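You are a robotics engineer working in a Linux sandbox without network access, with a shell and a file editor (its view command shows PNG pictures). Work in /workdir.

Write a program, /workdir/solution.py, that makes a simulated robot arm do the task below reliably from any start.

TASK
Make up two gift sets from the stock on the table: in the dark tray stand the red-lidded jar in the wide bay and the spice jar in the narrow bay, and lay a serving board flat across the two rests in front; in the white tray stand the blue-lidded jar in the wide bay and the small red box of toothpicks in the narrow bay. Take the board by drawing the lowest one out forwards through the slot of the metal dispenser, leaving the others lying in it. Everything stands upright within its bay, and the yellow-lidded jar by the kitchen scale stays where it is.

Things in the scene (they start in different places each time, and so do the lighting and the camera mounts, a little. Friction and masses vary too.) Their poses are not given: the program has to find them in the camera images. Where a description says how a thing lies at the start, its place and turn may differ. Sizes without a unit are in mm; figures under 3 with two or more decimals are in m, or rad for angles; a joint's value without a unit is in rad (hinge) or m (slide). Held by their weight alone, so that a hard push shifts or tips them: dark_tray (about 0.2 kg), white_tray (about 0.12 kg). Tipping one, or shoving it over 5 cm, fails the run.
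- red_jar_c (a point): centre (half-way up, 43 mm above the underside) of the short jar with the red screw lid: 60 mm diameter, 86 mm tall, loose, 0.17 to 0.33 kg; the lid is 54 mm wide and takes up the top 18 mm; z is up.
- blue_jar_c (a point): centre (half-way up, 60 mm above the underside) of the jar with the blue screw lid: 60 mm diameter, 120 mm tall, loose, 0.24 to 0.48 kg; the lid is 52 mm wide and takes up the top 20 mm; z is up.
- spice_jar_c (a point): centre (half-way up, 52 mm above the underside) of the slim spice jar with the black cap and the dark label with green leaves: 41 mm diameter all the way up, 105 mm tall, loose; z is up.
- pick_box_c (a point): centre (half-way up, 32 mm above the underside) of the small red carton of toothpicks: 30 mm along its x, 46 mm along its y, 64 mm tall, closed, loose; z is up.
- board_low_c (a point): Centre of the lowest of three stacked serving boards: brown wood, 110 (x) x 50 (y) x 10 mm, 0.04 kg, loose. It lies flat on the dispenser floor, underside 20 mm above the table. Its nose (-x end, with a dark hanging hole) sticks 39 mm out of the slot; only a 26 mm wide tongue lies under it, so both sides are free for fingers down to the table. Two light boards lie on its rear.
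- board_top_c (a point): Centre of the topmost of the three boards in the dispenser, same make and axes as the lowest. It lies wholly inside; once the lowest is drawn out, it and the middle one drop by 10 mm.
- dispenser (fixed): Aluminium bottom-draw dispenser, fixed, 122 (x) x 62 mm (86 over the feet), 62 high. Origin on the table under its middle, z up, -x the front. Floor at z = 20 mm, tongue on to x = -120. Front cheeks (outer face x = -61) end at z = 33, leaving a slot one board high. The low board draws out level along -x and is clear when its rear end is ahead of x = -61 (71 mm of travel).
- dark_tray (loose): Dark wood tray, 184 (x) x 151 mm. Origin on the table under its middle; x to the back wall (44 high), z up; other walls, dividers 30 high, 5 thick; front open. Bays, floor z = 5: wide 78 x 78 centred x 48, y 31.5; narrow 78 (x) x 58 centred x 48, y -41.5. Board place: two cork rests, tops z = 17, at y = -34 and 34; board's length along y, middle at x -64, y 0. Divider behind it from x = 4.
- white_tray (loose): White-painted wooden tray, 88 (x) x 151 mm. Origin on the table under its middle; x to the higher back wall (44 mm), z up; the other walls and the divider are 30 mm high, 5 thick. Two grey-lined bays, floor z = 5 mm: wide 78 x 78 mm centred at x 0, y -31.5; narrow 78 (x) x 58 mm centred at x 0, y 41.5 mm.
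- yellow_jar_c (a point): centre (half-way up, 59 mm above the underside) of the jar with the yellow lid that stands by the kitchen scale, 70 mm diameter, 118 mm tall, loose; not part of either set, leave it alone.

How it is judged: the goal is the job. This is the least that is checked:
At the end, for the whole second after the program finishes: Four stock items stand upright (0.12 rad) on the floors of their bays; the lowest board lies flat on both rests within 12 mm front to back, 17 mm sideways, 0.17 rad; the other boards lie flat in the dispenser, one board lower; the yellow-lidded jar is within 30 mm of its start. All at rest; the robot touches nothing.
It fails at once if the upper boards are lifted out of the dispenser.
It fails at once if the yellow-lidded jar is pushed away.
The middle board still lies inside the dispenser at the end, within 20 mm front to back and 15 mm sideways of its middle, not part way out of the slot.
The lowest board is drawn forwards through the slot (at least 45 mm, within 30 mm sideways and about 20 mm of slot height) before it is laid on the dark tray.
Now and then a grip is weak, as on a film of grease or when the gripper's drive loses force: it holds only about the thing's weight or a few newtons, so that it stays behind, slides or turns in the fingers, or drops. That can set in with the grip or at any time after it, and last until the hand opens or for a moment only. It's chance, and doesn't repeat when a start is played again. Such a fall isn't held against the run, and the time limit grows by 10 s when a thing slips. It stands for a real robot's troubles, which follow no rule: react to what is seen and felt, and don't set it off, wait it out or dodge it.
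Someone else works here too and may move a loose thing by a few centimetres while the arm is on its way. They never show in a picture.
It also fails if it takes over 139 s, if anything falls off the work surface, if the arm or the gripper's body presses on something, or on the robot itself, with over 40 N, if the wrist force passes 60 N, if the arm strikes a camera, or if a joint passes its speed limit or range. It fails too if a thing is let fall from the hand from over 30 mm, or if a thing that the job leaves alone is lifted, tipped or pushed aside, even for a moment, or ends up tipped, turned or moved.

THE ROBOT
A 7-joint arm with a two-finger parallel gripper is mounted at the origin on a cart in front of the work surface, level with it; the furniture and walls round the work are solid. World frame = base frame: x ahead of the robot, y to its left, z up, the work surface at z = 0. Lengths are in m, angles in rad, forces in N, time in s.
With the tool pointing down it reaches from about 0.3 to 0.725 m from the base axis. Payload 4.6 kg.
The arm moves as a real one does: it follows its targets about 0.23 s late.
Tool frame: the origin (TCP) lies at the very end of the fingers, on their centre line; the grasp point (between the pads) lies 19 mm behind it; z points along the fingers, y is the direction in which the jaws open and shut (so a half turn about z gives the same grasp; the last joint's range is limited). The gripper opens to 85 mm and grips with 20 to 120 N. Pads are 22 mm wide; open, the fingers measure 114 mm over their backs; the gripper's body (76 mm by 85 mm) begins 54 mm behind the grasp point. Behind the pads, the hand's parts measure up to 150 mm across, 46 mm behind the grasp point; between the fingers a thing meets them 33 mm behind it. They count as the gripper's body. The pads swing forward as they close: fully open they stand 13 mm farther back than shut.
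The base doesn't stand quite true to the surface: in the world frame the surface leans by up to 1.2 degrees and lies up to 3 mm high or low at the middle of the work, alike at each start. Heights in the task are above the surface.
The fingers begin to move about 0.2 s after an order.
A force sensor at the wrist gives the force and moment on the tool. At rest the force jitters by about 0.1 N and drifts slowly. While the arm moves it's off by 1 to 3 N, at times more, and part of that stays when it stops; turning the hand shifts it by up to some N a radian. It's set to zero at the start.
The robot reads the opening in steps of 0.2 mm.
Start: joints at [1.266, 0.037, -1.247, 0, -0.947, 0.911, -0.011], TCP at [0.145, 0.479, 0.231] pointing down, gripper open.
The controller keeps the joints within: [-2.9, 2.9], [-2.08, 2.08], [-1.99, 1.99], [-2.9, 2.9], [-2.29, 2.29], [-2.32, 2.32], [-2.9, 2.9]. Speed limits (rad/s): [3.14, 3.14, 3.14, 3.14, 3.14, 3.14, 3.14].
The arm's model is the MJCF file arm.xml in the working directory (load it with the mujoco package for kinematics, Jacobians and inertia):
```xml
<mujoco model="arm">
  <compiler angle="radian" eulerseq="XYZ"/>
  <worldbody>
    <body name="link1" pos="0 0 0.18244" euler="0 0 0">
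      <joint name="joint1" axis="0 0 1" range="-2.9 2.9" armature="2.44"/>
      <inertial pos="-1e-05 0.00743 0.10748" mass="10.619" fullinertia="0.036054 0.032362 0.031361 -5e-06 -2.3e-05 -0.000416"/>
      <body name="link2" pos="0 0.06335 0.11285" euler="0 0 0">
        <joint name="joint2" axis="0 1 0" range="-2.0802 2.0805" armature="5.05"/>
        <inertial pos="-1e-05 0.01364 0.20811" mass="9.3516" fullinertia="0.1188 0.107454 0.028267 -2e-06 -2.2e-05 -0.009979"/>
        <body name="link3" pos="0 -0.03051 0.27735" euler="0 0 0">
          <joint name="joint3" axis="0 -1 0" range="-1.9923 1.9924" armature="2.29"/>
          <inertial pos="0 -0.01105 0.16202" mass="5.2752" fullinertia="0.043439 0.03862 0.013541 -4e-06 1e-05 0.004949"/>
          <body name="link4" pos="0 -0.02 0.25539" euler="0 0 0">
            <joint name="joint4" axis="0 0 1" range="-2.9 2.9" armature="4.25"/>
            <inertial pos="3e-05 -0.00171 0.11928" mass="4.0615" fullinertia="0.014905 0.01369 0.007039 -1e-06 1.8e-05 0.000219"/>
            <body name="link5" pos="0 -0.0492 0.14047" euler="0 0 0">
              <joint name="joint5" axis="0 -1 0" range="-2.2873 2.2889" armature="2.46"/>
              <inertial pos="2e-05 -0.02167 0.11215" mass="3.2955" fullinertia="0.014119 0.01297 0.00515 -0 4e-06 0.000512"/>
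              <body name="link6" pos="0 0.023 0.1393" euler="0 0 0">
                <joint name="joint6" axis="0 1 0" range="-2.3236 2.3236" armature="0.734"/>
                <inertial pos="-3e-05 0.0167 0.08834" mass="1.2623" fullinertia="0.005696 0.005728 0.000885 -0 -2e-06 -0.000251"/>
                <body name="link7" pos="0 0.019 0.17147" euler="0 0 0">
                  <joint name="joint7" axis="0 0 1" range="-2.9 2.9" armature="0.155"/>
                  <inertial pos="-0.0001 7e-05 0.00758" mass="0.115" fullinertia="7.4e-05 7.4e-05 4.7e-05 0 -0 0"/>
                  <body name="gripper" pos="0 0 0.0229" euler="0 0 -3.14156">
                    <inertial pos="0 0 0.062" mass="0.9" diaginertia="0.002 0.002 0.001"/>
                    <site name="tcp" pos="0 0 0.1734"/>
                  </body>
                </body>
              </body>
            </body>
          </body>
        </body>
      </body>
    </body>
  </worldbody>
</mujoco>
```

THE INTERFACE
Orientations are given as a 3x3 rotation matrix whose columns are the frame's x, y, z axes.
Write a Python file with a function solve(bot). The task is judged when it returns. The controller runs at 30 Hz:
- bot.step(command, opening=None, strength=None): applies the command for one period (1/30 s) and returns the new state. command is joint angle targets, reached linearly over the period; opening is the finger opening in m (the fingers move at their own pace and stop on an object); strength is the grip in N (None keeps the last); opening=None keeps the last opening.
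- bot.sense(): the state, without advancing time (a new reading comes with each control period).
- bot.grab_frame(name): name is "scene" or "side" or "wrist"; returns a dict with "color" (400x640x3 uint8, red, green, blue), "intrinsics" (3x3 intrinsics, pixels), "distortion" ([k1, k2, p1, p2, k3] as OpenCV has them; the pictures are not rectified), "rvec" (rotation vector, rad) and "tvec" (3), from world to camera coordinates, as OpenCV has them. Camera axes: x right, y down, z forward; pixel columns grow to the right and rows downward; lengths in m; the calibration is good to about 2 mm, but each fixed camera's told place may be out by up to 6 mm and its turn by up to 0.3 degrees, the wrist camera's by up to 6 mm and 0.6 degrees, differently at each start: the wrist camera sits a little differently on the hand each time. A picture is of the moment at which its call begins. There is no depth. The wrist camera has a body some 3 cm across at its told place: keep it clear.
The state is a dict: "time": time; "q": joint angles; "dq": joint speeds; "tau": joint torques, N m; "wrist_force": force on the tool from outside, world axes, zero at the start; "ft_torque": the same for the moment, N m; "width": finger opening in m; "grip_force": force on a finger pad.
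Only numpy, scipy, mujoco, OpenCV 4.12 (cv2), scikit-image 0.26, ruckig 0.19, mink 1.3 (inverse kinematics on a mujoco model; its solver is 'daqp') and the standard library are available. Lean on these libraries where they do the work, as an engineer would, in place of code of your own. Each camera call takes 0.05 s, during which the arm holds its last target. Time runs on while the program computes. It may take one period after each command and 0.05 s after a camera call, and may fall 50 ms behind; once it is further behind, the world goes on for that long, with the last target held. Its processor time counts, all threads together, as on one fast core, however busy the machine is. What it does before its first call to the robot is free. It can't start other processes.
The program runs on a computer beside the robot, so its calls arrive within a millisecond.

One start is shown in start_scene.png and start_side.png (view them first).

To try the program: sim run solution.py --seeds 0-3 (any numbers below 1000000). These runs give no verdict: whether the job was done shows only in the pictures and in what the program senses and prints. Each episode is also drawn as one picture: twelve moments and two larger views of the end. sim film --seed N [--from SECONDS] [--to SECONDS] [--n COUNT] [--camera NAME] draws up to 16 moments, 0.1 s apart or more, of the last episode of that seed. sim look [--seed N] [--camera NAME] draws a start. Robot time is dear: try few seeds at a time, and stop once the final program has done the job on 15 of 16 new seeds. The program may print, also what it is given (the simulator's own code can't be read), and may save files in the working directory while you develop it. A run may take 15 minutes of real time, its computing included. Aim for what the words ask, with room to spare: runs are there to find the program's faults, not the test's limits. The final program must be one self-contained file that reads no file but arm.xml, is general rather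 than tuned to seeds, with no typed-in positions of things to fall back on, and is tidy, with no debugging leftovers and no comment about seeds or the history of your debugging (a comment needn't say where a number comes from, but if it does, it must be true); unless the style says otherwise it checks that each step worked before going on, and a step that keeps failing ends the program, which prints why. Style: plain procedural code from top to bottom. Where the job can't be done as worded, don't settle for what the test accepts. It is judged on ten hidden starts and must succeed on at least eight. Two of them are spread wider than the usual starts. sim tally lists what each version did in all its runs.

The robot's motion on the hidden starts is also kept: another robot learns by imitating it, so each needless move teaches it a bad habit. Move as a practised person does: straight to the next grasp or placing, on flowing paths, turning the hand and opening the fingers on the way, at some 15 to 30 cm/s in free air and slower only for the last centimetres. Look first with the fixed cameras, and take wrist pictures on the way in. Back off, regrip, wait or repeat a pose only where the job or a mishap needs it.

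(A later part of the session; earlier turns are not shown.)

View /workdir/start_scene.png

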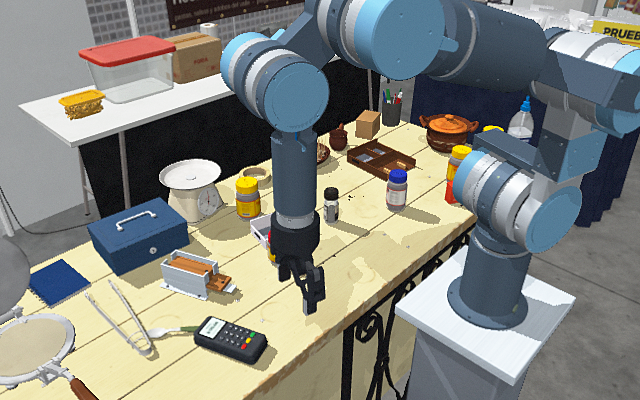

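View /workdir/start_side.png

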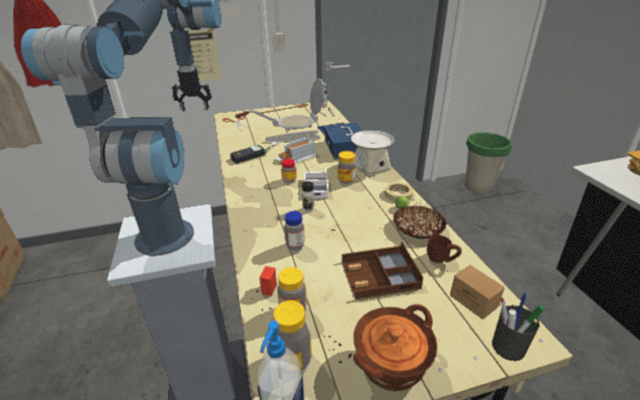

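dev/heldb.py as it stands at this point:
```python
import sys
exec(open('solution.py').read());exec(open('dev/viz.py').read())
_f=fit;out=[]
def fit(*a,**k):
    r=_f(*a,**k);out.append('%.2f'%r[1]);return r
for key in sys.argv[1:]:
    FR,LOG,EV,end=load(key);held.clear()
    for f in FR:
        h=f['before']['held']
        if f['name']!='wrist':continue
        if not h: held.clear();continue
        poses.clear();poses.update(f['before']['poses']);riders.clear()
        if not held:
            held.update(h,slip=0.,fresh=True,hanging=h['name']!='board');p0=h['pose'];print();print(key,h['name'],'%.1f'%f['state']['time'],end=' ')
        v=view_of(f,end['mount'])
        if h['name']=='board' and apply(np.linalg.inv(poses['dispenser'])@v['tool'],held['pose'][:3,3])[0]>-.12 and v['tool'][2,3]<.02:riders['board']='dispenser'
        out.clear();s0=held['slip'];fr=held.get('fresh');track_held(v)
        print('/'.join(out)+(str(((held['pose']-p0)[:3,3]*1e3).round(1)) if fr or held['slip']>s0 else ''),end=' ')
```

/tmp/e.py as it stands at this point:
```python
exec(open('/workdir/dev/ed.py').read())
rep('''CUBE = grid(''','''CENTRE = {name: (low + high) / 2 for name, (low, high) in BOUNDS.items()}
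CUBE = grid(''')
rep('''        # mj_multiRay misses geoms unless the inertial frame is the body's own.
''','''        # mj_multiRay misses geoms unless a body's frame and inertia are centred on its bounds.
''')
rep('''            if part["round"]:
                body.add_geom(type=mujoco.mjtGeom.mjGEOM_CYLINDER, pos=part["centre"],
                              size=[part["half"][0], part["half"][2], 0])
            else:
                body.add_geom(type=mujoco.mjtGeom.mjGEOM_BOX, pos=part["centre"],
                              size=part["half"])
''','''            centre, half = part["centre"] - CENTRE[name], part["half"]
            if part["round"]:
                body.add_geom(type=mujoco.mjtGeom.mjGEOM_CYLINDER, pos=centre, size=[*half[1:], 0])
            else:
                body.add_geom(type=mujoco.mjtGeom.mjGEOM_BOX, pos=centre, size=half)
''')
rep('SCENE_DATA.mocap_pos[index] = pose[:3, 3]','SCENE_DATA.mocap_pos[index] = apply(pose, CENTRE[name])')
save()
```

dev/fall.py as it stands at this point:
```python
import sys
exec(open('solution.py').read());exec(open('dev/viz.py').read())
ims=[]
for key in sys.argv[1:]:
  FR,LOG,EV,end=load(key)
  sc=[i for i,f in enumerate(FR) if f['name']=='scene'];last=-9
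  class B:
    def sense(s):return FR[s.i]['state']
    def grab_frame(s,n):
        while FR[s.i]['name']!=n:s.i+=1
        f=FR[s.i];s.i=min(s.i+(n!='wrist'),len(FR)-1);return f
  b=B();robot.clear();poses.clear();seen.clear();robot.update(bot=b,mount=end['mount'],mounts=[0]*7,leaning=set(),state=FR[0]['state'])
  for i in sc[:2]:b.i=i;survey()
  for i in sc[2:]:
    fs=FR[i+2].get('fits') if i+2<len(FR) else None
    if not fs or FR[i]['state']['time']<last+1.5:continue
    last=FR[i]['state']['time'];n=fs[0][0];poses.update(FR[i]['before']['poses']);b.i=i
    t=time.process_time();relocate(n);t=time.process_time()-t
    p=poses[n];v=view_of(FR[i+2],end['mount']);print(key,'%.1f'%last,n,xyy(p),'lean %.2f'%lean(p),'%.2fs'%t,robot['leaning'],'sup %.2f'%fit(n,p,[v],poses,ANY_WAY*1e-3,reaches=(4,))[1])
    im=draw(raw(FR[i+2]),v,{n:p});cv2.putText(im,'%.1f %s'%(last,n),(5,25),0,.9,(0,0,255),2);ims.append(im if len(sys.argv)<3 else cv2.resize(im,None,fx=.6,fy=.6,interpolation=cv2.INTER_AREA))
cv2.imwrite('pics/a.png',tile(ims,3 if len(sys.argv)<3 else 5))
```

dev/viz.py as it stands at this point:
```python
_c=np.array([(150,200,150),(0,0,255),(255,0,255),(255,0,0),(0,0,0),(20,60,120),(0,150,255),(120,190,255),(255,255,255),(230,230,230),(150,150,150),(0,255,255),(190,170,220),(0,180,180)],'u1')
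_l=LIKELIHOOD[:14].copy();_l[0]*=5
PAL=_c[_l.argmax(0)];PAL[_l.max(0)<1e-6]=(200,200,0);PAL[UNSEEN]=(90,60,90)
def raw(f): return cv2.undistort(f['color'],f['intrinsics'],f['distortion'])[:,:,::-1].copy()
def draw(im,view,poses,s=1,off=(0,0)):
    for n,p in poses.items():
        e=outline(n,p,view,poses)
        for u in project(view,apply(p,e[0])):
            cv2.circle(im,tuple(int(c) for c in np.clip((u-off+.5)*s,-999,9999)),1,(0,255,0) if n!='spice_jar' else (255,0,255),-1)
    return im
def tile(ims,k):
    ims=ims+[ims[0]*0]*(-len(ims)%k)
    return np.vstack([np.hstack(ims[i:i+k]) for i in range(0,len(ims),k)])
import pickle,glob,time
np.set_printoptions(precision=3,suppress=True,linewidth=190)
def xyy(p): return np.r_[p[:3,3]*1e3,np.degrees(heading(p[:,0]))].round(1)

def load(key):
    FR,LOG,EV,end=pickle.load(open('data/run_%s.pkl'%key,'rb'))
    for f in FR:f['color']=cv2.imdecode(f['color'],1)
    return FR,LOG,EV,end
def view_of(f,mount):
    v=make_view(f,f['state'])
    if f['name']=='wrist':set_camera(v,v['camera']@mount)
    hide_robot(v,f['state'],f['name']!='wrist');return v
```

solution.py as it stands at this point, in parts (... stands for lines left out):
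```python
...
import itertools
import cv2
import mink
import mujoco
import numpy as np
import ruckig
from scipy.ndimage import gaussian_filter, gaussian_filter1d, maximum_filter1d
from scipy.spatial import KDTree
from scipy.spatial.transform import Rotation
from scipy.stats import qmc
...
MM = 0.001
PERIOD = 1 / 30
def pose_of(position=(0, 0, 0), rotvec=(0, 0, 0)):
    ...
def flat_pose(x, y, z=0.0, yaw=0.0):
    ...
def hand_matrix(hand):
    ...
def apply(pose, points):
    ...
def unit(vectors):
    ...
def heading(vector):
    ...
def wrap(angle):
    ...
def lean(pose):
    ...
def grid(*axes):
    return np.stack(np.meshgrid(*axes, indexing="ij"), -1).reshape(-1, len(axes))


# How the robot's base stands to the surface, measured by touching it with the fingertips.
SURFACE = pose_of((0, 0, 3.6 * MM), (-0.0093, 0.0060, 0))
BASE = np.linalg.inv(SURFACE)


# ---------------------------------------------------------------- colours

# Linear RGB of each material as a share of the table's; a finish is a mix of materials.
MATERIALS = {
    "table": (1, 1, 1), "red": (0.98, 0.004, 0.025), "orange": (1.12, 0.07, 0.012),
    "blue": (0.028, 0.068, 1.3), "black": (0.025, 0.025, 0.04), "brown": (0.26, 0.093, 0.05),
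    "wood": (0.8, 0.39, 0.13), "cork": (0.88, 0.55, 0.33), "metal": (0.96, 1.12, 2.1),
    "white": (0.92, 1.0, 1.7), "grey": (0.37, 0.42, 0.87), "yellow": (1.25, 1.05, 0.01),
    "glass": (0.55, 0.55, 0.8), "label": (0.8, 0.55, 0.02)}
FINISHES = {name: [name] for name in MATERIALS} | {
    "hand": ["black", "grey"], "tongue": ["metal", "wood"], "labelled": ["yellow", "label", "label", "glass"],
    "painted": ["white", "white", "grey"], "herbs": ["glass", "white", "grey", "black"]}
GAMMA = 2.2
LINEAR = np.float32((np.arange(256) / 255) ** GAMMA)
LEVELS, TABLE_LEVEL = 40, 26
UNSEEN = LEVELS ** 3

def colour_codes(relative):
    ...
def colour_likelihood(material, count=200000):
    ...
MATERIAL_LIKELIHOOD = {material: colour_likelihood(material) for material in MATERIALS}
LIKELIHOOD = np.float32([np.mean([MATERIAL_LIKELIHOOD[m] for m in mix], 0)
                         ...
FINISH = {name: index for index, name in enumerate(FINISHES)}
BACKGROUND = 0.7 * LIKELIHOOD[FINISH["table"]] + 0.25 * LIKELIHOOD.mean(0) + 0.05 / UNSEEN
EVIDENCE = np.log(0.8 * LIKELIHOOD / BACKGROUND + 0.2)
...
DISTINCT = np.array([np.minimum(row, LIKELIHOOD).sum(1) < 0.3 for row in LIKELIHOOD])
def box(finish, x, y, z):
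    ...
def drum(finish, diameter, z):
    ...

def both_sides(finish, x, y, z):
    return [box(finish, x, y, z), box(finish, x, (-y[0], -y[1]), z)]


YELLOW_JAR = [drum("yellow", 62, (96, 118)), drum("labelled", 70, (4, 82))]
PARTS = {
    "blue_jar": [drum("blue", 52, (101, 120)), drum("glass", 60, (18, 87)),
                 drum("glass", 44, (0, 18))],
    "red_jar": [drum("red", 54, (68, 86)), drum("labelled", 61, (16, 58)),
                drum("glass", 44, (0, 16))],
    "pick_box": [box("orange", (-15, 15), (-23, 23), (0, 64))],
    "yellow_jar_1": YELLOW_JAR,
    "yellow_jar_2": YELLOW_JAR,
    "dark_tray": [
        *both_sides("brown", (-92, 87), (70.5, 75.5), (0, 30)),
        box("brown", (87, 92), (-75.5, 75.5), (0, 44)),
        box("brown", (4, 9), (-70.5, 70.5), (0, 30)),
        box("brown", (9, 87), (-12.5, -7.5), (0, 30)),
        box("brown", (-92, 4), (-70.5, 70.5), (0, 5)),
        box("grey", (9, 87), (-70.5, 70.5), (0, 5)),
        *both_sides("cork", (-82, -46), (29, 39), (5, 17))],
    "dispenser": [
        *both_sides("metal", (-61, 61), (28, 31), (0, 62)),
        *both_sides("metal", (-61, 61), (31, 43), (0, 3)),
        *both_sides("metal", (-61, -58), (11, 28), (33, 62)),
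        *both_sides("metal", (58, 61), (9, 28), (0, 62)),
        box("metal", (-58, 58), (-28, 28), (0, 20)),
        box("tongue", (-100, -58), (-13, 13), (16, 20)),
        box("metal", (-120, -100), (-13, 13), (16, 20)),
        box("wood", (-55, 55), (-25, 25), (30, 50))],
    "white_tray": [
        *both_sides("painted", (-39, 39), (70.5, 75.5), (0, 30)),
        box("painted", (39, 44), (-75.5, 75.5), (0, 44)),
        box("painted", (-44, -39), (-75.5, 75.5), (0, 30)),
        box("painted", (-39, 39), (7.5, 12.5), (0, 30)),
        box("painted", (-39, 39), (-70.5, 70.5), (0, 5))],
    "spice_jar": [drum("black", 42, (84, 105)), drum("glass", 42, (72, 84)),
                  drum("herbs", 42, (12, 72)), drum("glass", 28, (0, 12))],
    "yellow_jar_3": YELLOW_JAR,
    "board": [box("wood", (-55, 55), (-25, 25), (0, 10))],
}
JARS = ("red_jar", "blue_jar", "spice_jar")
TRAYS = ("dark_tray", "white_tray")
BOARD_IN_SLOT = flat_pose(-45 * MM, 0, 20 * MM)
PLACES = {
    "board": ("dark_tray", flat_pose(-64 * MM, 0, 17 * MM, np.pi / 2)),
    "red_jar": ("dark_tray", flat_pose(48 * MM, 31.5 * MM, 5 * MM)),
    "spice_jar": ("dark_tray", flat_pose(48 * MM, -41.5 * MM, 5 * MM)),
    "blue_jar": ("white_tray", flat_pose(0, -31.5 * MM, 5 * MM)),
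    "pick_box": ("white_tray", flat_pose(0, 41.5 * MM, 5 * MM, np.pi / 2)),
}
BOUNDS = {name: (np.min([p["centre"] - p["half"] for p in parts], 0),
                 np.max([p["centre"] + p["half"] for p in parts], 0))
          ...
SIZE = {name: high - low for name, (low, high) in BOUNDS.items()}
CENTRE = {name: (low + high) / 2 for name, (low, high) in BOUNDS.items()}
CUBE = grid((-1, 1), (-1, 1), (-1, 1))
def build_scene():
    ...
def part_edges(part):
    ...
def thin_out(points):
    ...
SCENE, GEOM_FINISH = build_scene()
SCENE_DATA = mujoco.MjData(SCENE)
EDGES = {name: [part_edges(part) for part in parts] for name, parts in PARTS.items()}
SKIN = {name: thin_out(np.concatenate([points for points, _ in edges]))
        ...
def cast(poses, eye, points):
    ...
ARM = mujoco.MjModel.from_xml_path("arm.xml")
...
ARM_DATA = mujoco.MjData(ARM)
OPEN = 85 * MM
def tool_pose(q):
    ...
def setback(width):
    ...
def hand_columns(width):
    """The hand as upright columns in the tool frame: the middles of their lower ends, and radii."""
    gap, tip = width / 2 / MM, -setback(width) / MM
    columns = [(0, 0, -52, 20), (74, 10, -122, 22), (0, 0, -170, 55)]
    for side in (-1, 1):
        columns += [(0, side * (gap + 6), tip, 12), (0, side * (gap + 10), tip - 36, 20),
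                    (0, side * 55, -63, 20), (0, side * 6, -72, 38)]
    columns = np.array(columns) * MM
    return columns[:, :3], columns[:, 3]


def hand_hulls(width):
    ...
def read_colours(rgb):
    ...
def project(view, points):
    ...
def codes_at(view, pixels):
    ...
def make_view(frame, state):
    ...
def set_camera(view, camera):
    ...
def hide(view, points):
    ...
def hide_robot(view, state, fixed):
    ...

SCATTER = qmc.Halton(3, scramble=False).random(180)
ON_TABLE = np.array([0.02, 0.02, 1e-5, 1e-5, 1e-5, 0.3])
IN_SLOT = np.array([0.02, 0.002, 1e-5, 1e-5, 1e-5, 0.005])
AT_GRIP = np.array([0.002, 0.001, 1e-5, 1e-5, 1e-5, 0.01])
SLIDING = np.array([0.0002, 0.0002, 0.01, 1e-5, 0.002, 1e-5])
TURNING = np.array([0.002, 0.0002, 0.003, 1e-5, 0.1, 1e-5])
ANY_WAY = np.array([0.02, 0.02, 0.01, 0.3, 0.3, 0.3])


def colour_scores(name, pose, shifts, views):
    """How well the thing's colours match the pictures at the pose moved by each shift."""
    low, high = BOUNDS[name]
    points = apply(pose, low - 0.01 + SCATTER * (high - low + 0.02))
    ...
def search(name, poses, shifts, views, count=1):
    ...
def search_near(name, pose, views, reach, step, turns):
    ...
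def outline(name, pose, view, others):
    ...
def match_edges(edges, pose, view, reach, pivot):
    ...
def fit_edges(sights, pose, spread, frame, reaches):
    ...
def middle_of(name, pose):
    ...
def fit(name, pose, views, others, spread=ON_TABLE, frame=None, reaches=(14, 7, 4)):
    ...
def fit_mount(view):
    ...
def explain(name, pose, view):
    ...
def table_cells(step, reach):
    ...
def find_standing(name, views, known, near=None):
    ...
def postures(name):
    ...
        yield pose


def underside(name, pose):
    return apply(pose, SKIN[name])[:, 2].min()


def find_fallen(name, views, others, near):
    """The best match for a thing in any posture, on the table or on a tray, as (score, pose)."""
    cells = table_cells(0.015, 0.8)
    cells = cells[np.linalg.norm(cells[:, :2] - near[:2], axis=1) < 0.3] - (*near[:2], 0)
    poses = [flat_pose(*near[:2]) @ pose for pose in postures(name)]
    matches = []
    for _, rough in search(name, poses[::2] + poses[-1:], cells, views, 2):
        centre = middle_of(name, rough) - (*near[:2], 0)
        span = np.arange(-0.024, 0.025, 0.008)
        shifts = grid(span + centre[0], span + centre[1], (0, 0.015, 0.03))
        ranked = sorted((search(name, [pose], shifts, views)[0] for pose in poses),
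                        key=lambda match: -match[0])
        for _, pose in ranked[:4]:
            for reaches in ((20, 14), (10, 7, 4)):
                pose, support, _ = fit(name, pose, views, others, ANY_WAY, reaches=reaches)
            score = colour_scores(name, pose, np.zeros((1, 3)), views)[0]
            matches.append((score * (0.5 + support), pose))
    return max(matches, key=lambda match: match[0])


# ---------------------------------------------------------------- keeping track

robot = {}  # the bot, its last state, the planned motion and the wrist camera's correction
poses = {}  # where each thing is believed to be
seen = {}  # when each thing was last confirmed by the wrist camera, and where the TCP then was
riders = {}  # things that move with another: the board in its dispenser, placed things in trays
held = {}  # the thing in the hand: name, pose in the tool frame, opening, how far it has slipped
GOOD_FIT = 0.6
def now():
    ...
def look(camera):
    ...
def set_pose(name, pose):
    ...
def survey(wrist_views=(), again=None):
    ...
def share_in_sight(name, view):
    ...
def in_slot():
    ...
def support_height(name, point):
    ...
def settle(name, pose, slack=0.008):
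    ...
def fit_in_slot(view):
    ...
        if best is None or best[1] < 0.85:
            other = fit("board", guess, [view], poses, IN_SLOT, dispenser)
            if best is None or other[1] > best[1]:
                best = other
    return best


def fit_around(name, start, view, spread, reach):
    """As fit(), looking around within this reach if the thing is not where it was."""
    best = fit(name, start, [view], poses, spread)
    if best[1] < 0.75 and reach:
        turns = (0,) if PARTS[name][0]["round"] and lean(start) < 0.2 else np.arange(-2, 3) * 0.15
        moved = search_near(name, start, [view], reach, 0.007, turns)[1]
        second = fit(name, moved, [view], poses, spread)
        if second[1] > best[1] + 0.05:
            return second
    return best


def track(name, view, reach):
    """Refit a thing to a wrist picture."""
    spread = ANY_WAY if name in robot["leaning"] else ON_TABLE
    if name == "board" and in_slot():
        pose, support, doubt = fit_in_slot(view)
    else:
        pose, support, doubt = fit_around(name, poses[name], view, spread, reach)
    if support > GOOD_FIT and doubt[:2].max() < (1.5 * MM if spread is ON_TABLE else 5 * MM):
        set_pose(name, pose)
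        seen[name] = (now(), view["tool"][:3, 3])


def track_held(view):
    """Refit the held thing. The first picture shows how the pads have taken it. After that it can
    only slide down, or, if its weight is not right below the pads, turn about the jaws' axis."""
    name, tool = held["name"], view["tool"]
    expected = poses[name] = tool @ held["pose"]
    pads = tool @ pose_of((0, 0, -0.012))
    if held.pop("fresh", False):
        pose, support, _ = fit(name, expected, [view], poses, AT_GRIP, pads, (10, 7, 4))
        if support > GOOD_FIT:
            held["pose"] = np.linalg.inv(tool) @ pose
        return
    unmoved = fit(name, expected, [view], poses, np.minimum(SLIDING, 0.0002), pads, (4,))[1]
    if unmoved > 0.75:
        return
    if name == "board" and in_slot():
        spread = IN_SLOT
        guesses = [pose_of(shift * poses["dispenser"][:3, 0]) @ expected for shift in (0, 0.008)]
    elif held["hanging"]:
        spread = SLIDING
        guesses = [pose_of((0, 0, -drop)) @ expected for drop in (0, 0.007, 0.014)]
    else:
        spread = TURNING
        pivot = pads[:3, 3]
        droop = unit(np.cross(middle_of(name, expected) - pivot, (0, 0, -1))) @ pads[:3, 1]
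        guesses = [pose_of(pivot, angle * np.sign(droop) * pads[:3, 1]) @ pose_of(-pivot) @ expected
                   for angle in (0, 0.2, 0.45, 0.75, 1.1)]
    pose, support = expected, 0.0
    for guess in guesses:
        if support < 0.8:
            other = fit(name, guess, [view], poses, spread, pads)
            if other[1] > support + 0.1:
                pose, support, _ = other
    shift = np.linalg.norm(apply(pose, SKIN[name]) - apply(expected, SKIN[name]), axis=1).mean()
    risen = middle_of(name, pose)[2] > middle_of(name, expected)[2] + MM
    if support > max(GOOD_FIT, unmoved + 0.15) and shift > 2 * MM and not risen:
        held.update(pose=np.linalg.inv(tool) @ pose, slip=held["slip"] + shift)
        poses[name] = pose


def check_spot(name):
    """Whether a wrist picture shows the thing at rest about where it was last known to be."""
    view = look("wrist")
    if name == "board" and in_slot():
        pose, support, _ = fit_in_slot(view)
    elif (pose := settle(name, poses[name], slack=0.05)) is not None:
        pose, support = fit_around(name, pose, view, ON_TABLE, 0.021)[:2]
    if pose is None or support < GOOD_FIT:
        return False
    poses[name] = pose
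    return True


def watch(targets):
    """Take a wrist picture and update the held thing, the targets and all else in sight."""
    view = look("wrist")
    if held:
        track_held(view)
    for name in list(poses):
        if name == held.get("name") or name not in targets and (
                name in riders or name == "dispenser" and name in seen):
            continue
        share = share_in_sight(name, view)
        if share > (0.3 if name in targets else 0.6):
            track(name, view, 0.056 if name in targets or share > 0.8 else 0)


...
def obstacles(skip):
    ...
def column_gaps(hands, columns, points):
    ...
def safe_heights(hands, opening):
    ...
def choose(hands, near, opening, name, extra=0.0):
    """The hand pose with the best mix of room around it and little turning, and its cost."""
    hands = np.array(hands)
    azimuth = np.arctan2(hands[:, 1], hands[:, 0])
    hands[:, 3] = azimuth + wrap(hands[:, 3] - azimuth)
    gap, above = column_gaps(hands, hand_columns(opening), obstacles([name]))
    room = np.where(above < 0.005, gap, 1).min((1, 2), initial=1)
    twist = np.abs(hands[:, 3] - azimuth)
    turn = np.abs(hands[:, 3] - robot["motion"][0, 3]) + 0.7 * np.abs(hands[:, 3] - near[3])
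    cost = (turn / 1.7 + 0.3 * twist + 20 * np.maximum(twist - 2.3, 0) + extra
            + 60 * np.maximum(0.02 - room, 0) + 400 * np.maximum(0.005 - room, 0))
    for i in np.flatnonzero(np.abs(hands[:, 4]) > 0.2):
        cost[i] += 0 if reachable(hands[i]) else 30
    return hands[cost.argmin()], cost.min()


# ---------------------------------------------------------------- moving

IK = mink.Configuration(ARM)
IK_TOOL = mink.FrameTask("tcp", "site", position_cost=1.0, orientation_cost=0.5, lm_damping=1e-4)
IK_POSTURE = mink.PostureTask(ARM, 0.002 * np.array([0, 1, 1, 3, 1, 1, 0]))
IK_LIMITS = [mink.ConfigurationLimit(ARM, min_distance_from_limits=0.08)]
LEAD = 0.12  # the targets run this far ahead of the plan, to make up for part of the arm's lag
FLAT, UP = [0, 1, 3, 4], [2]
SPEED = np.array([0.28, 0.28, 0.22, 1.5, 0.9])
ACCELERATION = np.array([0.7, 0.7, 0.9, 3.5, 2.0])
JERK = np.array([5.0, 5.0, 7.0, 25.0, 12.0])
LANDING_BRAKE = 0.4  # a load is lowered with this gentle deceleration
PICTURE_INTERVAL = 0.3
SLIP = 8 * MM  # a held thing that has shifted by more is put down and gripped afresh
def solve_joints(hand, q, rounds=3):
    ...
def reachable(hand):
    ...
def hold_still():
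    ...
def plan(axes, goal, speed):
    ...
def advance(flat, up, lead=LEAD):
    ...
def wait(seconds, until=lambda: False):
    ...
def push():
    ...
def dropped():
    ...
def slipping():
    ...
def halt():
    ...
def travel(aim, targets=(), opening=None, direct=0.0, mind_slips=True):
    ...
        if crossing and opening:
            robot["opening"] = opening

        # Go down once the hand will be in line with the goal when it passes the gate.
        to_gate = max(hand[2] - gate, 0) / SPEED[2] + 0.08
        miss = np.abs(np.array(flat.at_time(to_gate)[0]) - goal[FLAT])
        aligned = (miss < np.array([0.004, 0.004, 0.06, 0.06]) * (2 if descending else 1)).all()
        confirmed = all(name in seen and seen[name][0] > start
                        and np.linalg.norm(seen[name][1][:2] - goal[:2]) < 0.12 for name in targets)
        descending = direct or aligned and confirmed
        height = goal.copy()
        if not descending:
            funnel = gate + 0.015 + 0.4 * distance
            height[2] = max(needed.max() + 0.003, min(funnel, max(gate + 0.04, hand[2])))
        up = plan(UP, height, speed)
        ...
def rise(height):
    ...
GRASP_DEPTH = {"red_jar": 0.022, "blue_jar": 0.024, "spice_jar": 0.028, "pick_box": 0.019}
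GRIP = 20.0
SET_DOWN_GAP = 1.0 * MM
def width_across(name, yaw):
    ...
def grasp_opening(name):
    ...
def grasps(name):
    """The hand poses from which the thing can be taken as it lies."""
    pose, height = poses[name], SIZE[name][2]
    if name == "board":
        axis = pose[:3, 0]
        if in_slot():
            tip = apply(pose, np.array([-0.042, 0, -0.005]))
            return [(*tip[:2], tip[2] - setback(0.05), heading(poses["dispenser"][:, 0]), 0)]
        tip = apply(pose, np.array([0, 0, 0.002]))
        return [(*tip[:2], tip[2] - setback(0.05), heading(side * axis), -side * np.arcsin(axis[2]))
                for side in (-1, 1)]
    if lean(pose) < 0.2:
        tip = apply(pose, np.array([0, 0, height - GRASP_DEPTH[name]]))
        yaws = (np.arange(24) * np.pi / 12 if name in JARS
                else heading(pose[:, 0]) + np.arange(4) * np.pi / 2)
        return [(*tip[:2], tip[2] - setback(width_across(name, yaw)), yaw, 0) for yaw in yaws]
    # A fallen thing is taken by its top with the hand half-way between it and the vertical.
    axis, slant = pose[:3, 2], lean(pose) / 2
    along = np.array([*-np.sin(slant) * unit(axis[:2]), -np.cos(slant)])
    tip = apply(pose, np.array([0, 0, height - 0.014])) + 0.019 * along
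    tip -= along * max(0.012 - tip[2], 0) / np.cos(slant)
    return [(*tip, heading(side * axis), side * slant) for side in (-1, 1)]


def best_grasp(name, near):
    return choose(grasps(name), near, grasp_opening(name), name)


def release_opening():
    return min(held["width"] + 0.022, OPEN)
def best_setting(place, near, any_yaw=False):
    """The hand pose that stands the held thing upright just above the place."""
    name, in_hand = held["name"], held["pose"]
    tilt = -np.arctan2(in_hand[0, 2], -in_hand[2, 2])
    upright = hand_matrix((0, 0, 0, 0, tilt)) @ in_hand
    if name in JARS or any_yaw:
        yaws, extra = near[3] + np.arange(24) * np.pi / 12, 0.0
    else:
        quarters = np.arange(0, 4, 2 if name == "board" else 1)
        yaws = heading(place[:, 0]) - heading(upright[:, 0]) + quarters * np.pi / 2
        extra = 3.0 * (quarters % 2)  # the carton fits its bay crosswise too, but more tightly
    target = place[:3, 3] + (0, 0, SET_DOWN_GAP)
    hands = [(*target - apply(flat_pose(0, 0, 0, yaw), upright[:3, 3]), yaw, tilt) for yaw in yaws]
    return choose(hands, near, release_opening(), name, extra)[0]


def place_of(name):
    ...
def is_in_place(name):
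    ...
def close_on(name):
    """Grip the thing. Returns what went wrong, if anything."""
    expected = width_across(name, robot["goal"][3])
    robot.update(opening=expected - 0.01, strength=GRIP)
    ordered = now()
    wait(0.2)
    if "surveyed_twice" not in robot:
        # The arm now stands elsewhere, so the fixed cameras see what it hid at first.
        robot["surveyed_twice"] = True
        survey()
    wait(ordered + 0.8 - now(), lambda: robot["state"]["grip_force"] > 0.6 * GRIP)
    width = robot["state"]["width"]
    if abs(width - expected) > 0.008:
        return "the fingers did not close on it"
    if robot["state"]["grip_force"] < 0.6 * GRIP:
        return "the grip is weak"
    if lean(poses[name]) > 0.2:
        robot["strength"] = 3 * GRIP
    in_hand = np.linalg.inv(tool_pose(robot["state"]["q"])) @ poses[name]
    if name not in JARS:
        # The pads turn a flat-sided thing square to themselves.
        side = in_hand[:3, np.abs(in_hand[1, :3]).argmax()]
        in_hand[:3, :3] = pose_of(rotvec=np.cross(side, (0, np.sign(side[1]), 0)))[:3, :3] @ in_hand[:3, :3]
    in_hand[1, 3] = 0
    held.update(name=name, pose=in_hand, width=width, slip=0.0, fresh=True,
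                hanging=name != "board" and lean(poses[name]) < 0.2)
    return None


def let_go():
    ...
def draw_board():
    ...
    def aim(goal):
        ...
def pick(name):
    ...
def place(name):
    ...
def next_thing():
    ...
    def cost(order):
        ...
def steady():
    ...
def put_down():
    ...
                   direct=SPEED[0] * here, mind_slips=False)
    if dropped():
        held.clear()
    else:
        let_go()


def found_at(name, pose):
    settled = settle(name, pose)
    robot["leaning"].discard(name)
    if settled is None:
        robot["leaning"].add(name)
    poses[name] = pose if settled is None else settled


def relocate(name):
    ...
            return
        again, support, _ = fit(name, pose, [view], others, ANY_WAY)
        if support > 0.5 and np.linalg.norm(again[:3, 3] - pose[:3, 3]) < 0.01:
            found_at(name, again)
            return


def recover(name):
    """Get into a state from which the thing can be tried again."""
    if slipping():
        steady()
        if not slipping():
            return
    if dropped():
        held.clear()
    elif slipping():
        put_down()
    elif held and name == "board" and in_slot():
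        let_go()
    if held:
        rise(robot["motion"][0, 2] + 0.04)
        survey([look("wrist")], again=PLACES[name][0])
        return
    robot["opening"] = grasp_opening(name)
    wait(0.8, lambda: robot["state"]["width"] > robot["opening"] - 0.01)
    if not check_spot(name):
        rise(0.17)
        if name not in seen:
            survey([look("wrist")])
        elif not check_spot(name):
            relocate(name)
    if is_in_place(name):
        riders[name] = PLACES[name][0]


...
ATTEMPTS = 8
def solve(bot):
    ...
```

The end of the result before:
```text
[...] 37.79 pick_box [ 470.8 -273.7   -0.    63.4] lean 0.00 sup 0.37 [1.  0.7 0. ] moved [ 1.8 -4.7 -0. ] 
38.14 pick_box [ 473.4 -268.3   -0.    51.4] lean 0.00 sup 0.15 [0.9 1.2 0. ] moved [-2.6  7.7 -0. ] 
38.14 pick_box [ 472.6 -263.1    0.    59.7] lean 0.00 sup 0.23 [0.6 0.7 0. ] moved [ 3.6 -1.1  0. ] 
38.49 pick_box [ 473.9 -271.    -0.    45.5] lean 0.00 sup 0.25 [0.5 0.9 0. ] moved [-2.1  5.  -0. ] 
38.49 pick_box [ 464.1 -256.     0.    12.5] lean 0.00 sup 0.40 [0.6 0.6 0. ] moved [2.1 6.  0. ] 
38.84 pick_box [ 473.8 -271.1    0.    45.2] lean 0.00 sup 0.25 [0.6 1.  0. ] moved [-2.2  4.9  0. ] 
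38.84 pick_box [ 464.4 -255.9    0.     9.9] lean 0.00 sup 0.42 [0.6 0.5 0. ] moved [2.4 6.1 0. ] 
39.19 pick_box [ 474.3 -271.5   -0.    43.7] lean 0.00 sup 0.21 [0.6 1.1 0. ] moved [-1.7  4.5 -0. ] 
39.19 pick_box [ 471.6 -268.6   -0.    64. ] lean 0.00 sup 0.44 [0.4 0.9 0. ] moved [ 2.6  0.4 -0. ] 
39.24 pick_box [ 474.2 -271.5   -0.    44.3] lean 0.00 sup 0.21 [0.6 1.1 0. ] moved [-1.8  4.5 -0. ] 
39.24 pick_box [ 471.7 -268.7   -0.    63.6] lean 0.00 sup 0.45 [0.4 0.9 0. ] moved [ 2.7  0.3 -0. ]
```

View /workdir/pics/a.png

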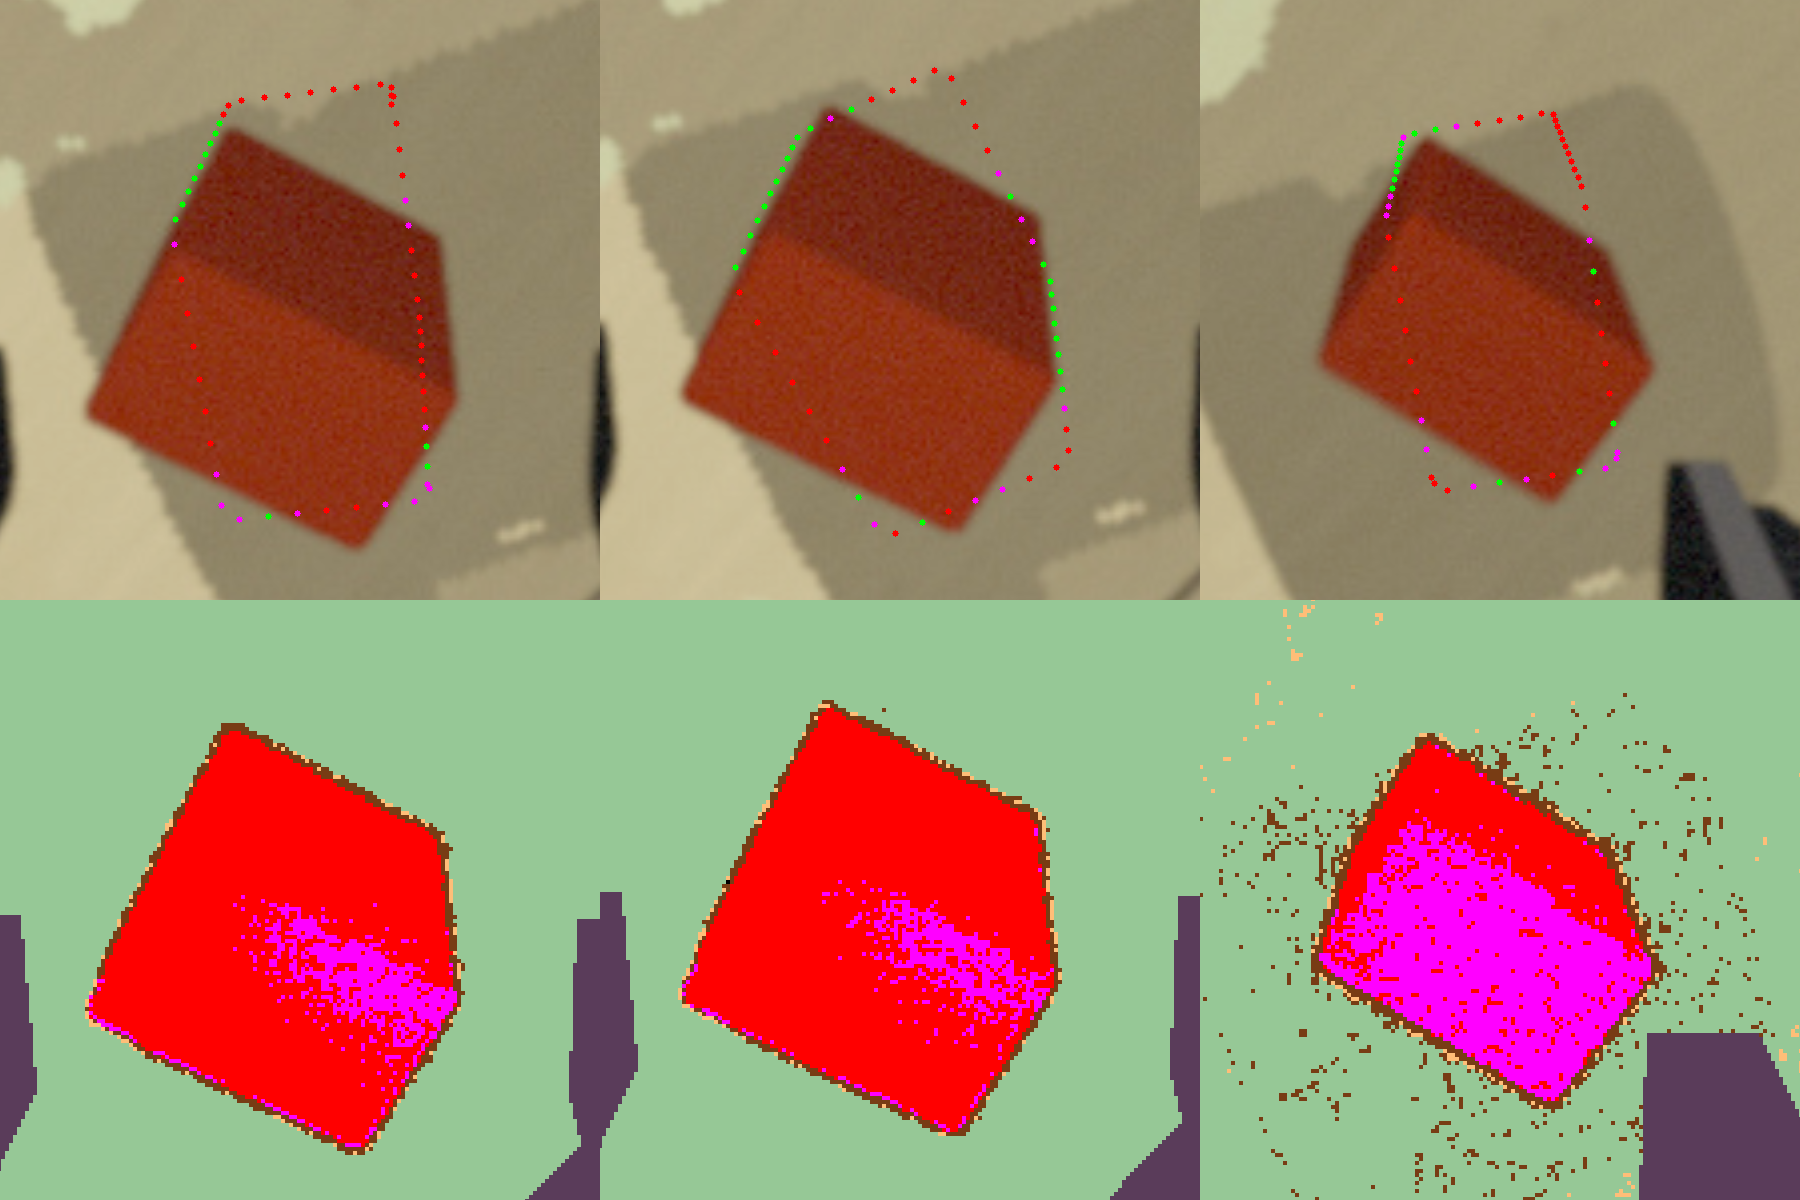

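```bash
cd /workdir && cat > /tmp/e.py <<'E'
exec(open('/workdir/dev/ed.py').read())
rep('''drum("glass", 60, (18, 87)),
                 drum("glass", 44, (0, 18))]''','''drum("glass", 48, (87, 101)),
                 drum("printed", 60, (18, 87)), drum("glass", 48, (0, 18))]''')
rep('''drum("labelled", 61, (16, 58)),
                drum("glass", 44, (0, 16))]''','''drum("glass", 50, (58, 68)),
                drum("labelled", 61, (16, 58)), drum("glass", 44, (0, 16))]''')
rep('''    "hand": ["black", "grey"], "tongue": ["metal", "wood"], "labelled": ["yellow", "label", "label", "glass"],
    "painted": ["white", "white", "grey"], "herbs": ["glass", "white", "grey", "black"]}''','''    "hand": ["black", "grey"], "tongue": ["metal", "wood"], "painted": ["white", "white", "grey"],
    "labelled": ["yellow", "label", "label", "glass"], "printed": ["glass", "glass", "paper"],
    "herbs": ["glass", "white", "grey", "black"]}''')
rep('''"label": (0.8, 0.55, 0.02)}''','''"label": (0.8, 0.55, 0.02), "paper": (1.0, 0.95, 1.3)}''')
sub('def find_fallen(','# ---------------------------------------------------------------- keeping track','')
rep('''ANY_WAY = np''','''PROPPED = np.array([0.01, 0.01, 0.002, 0.04, 0.04, 0.1])
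ANY_WAY = np''')
sub('def fit_around(','def track_held(','''def fit_around(name, start, view, spread, reach):
    """As fit(), looking around within this reach if the thing is not where it was."""
    best = fit(name, start, [view], poses, spread)
    if best[1] < 0.75 and reach:
        turns = np.arange(-2, 3) * 0.15
        if lean(start) < 0.2 and name == "pick_box":
            turns = np.arange(-6, 6) * np.pi / 12
        elif lean(start) < 0.2 and PARTS[name][0]["round"]:
            turns = (0,)
        moved = search_near(name, start, [view], reach, 0.007, turns)[1]
        moved = fit(name, moved, [view], poses, spread, reaches=(20, 14))[0]
        second = fit(name, moved, [view], poses, spread, reaches=(10, 7, 4))
        if second[1] > best[1] + 0.05:
            return second
    return best


def track(name, view, reach):
    """Refit a thing to a wrist picture. Returns whether the picture confirms it."""
    spread = PROPPED if name in robot["propped"] else ON_TABLE
    if name == "board" and in_slot():
        pose, support, doubt = fit_in_slot(view)
    else:
        pose, support, doubt = fit_around(name, poses[name], view, spread, reach)
    good = GOOD_FIT if lean(pose) < 0.2 else 0.45  # a jar's curved profile is only roughly modelled
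    if support > good and doubt[:2].max() < (1.5 * MM if spread is ON_TABLE else 5 * MM):
        set_pose(name, pose)
        seen[name] = (now(), view["tool"][:3, 3])
        return True
    return False


''')
sub('def check_spot(name):','def watch(','''def check_spot(name):
    """Whether a wrist picture shows the thing at rest right below where it was last known to be."""
    if not (name == "board" and in_slot() or name in robot["propped"]):
        resting = settle(name, poses[name], slack=0.05)
        if resting is None:
            return False
        poses[name] = resting
    return track(name, look("wrist"), 0.021)


''')
rep('''        if share > (0.3 if name in targets else 0.6):
            track(name, view, 0.056 if name in targets or share > 0.8 else 0)
''','''        if share > (0.3 if name in targets else 0.6):
            track(name, view, 0.056 if name in targets or share > 0.8 else 0)
''')
rep('seen[name][0] > start\n','seen[name][0] > start - 0.2\n')
rep('leaning=set()','propped=set()')
sub('def found_at(','def recover(','''def find_fallen(name, views, others):
    """The best match for a thing in any posture near where it was, and whether it is propped."""
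    near = np.array([*middle_of(name, poses[name])[:2], 0])
    cells = table_cells(0.015, 0.8) - near
    cells = cells[np.linalg.norm(cells, axis=1) < 0.25]
    ways = [pose_of(near) @ pose for pose in postures(name)]
    span = np.arange(-0.024, 0.025, 0.008)
    matches = []
    for _, rough in search(name, ways[::2] + ways[-1:], cells, views, 2):
        centre = middle_of(name, rough)[:2]
        shifts = grid(*(centre - near[:2])[:, None] + span, (0, 0.015, 0.03))
        ranked = [pose for _, pose in sorted((search(name, [way], shifts, views)[0] for way in ways),
                                             key=lambda match: -match[0])]
        resting = [settle(name, pose, slack=0.05) for pose in ranked]
        tries = [(pose, False) for pose in resting if pose is not None][:3]
        if KDTree(obstacles([name])[:, :2]).query(centre)[0] < SIZE[name].max() / 2 + 0.01:
            tries += [(pose, True) for pose in ranked[:4]]
        for pose, propped in tries:
            for reaches in ((20, 14), (10, 7), (7, 4)):
                pose, support, _ = fit(name, pose, views, others, ANY_WAY if propped else ON_TABLE,
                                       reaches=reaches)
            score = colour_scores(name, pose, np.zeros((1, 3)), views)[0] * (0.5 + support)
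            if not propped or underside(name, pose) > -0.004 and settle(name, pose) is None:
                matches.append((score * (0.85 if propped else 1), pose, propped))
    return max(matches, key=lambda match: match[0])[1:]


def relocate(name):
    """Find a thing again wherever it has got to, once it has come to rest."""
    others = {other: pose for other, pose in poses.items() if other != name}
    riders.pop(name, None)
    for _ in range(3):
        views = [look(camera) for camera in ("scene", "side", "wrist")]
        for view, clutter in zip(views, robot["clutter"]):
            lookalike = np.uint8(EVIDENCE[PARTS[name][0]["finish"], clutter] > 0.7)
            view["codes"][cv2.dilate(lookalike, None) > 0] = UNSEEN
        for other, view in itertools.product(others, views):
            explain(other, others[other], view)
        pose, propped = find_fallen(name, views, others)
        centre = middle_of(name, pose)
        away = (centre - middle_of(name, poses[name])) * (1, 1, 0) if abs(pose[2, 2]) < 0.3 else (0, 0, 1)
        if name not in JARS and pose[:3, 2] @ away < 0:
            # The carton's ends look alike; its top is taken to have fallen the farther.
            pose = pose @ pose_of((0, 0, SIZE[name][2]), (np.pi, 0, 0))
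        poses[name] = pose
        robot["propped"] = robot["propped"] - {name} | ({name} if propped else set())
        view = look("wrist")
        robot["state"] = robot["bot"].sense()
        if share_in_sight(name, view) < 0.5 or track(name, view, 0) and (
                np.linalg.norm(middle_of(name, poses[name]) - centre) < 0.01):
            return


''')
rep('''    if lean(poses[name]) > 0.2:
        robot["strength"] = 3 * GRIP
''','''    robot["propped"].discard(name)
    if lean(poses[name]) > 0.2:
        robot["strength"] = 3 * GRIP
''')
sub('''    # A fallen thing is taken''','def best_grasp','''    # A fallen thing is taken by its top, with the hand slanted part of the way towards its axis.
    axis, hands = pose[:3, 2], []
    for share, side in itertools.product((0.6, 0.45, 0.3, 0.15), (-1, 1)):
        slant = share * lean(pose)
        along = np.array([*-np.sin(slant) * unit(axis[:2]), -np.cos(slant)])
        tip = apply(pose, np.array([0, 0, height - 0.013])) + 0.015 * along
        tip -= along * max(support_height(name, tip) + 0.012 - tip[2], 0) / np.cos(slant)
        hands.append((*tip, heading(side * axis), side * slant))
    return hands


''')
rep('''    return choose(grasps(name), near, grasp_opening(name), name)
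''','''    hands = np.array(grasps(name))
    tilt_left = np.maximum(lean(poses[name]) - np.abs(hands[:, 4]), 0)
    return choose(hands, near, grasp_opening(name), name, 3 * tilt_left ** 2)
''')
sub('''    for i in np.flatnonzero(np.abs(hands[:, 4]) > 0.2):''','''# ---------------------------------------------------------------- moving''','''    # A tilted hand had better not lean out over the far side of the table, where other goods stand.
    cost += 2 * np.maximum(np.sin(hands[:, 4]) * np.cos(twist), 0) + 3 * np.abs(hands[:, 4] - near[4]) * (
        np.linalg.norm(hands[:, :2] - near[:2], axis=1) < 0.02)
    for i in cost.argsort():
        if abs(hands[i, 4]) < 0.2 or reachable(hands[i]):
            return hands[i], cost[i]
    return hands[cost.argmin()], cost.min() + 30


'''.replace(''' + 3 * np.abs(hands[:, 4] - near[4]) * (
        np.linalg.norm(hands[:, :2] - near[:2], axis=1) < 0.02)''',''))
rep('''    turn = np.abs(hands[:, 3] - robot["motion"][0, 3]) + 0.7 * np.abs(hands[:, 3] - near[3])
''','''    turn = (np.abs(hands - robot["motion"][0]) + 0.7 * np.abs(hands - near))[:, 3:].sum(1)
''')
rep('(0, 0, -170, 55)]','(0, 0, -170, 55), (0, 0, -260, 60)]')
rep('''    target = place[:3, 3] + (0, 0, SET_DOWN_GAP)
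''','''    target = place[:3, 3] + (0, 0, SET_DOWN_GAP if abs(tilt) < 0.2 else 4 * SET_DOWN_GAP)
''')
save()
E
python /tmp/e.py; sed -i "s/leaning=set()/propped=set()/; s/robot\['leaning'\]/robot['propped']/" dev/fall.py; sed -i 's/LIKELIHOOD\[:14\]/LIKELIHOOD[:14]/' dev/viz.py; python dev/fall.py sabA; python dev/heldb.py 1211 5414 | cut -c1-200
```

```text
sabA 9.3 board [ 368.8 -230.4    0.    97. ] lean 0.00 0.26s set() sup 0.95
sabA 21.1 red_jar [530.8 183.9  30.5  18. ] lean 1.57 0.41s set() sup 0.68
sabA 28.5 blue_jar [373.6 136.9  30.  -10.7] lean 1.57 0.45s set() sup 0.72
sabA 36.9 spice_jar [ 537.2 -156.5   21.   139.1] lean 1.57 0.45s set() sup 0.54
sabA 40.1 pick_box [ 474.4 -262.7    0.   101.7] lean 0.00 0.58s set() sup 0.93
sabA 47.5 pick_box [548.8 173.1  15.  -19.9] lean 1.57 0.60s set() sup 0.97
sabA 51.4 pick_box [580.7 228.5  15.    3.7] lean 1.57 0.60s set() sup 0.93
sabA 53.5 pick_box [580.5 228.5  15.  -42. ] lean 1.57 0.54s set() sup 0.91
sabA 65.8 blue_jar [378.2 146.4  30.  136.5] lean 1.57 0.51s set() sup 0.52
sabA 70.5 red_jar [788.1 231.2  30.5  36.3] lean 1.57 1.17s set() sup 0.12

1211 board 2.7 0.00[0. 0. 0.] 0.81 0.86 0.70/0.97 0.73/0.88 0.76 0.71/0.95 0.71/0.93 0.61/0.85 0.68/0.88 0.56/0.76/0.75/0.74/0.57/0.14[ 1.   0.1 -0.7] 0.93 
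1211 spice_jar 9.4 0.70[-0.9  0.3 -0. ] 0.79 0.81 0.88 0.81 
1211 blue_jar 14.9 0.55[0. 0. 0.] 0.53/0.52/0.52/0.52 0.68/0.72/0.70/0.70 0.78 0.73/0.72/0.72/0.72 0.68/0.70/0.70/0.68 0.70/0.70/0.70/0.70 0.63/0.67/0.67/0.63 
1211 pick_box 19.9 0.94[ 0.7  0.  -0. ] 0.46/0.90[ 0.6  0.  14.7] 
1211 pick_box 22.0 0.97[ 0.3  0.1 -0. ] 0.94 1.00 1.00 1.00 1.00 
1211 red_jar 26.7 0.55[0. 0. 0.] 0.55/0.52/0.52/0.53 0.65/0.62/0.62/0.63 0.68/0.67/0.67/0.68 0.62/0.64/0.63/0.64 0.65/0.64/0.63/0.64 0.68/0.67/0.67/0.61 0.63/0.66/0.62/0.58 0.60/0.62/0.57/0.53 
5414 board 3.0 0.00[0. 0. 0.] 1.00 0.80 0.89 0.90 0.68/0.87 0.76 0.95 
5414 spice_jar 8.6 0.68[-0.5  0.3 -0. ] 0.80 0.85 0.82 0.89 
5414 blue_jar 13.6 0.69[-0.1  0.1 -0. ] 0.75/0.75/0.75/0.75 0.73/0.73/0.73/0.73 0.75/0.76/0.76/0.76 0.73/0.73/0.73/0.71 0.78 0.73/0.71/0.69/0.69 
5414 red_jar 18.3 0.68[-0.2 -0.4 -0. ] 0.84 0.83 0.86 0.86 0.79 0.69/0.71/0.72/0.73 0.64/0.66/0.67/0.68 
5414 pick_box 23.9 0.85[-0.   0.2 -0. ] 0.90 0.97 1.00 1.00 1.00 1.00 0.95
```

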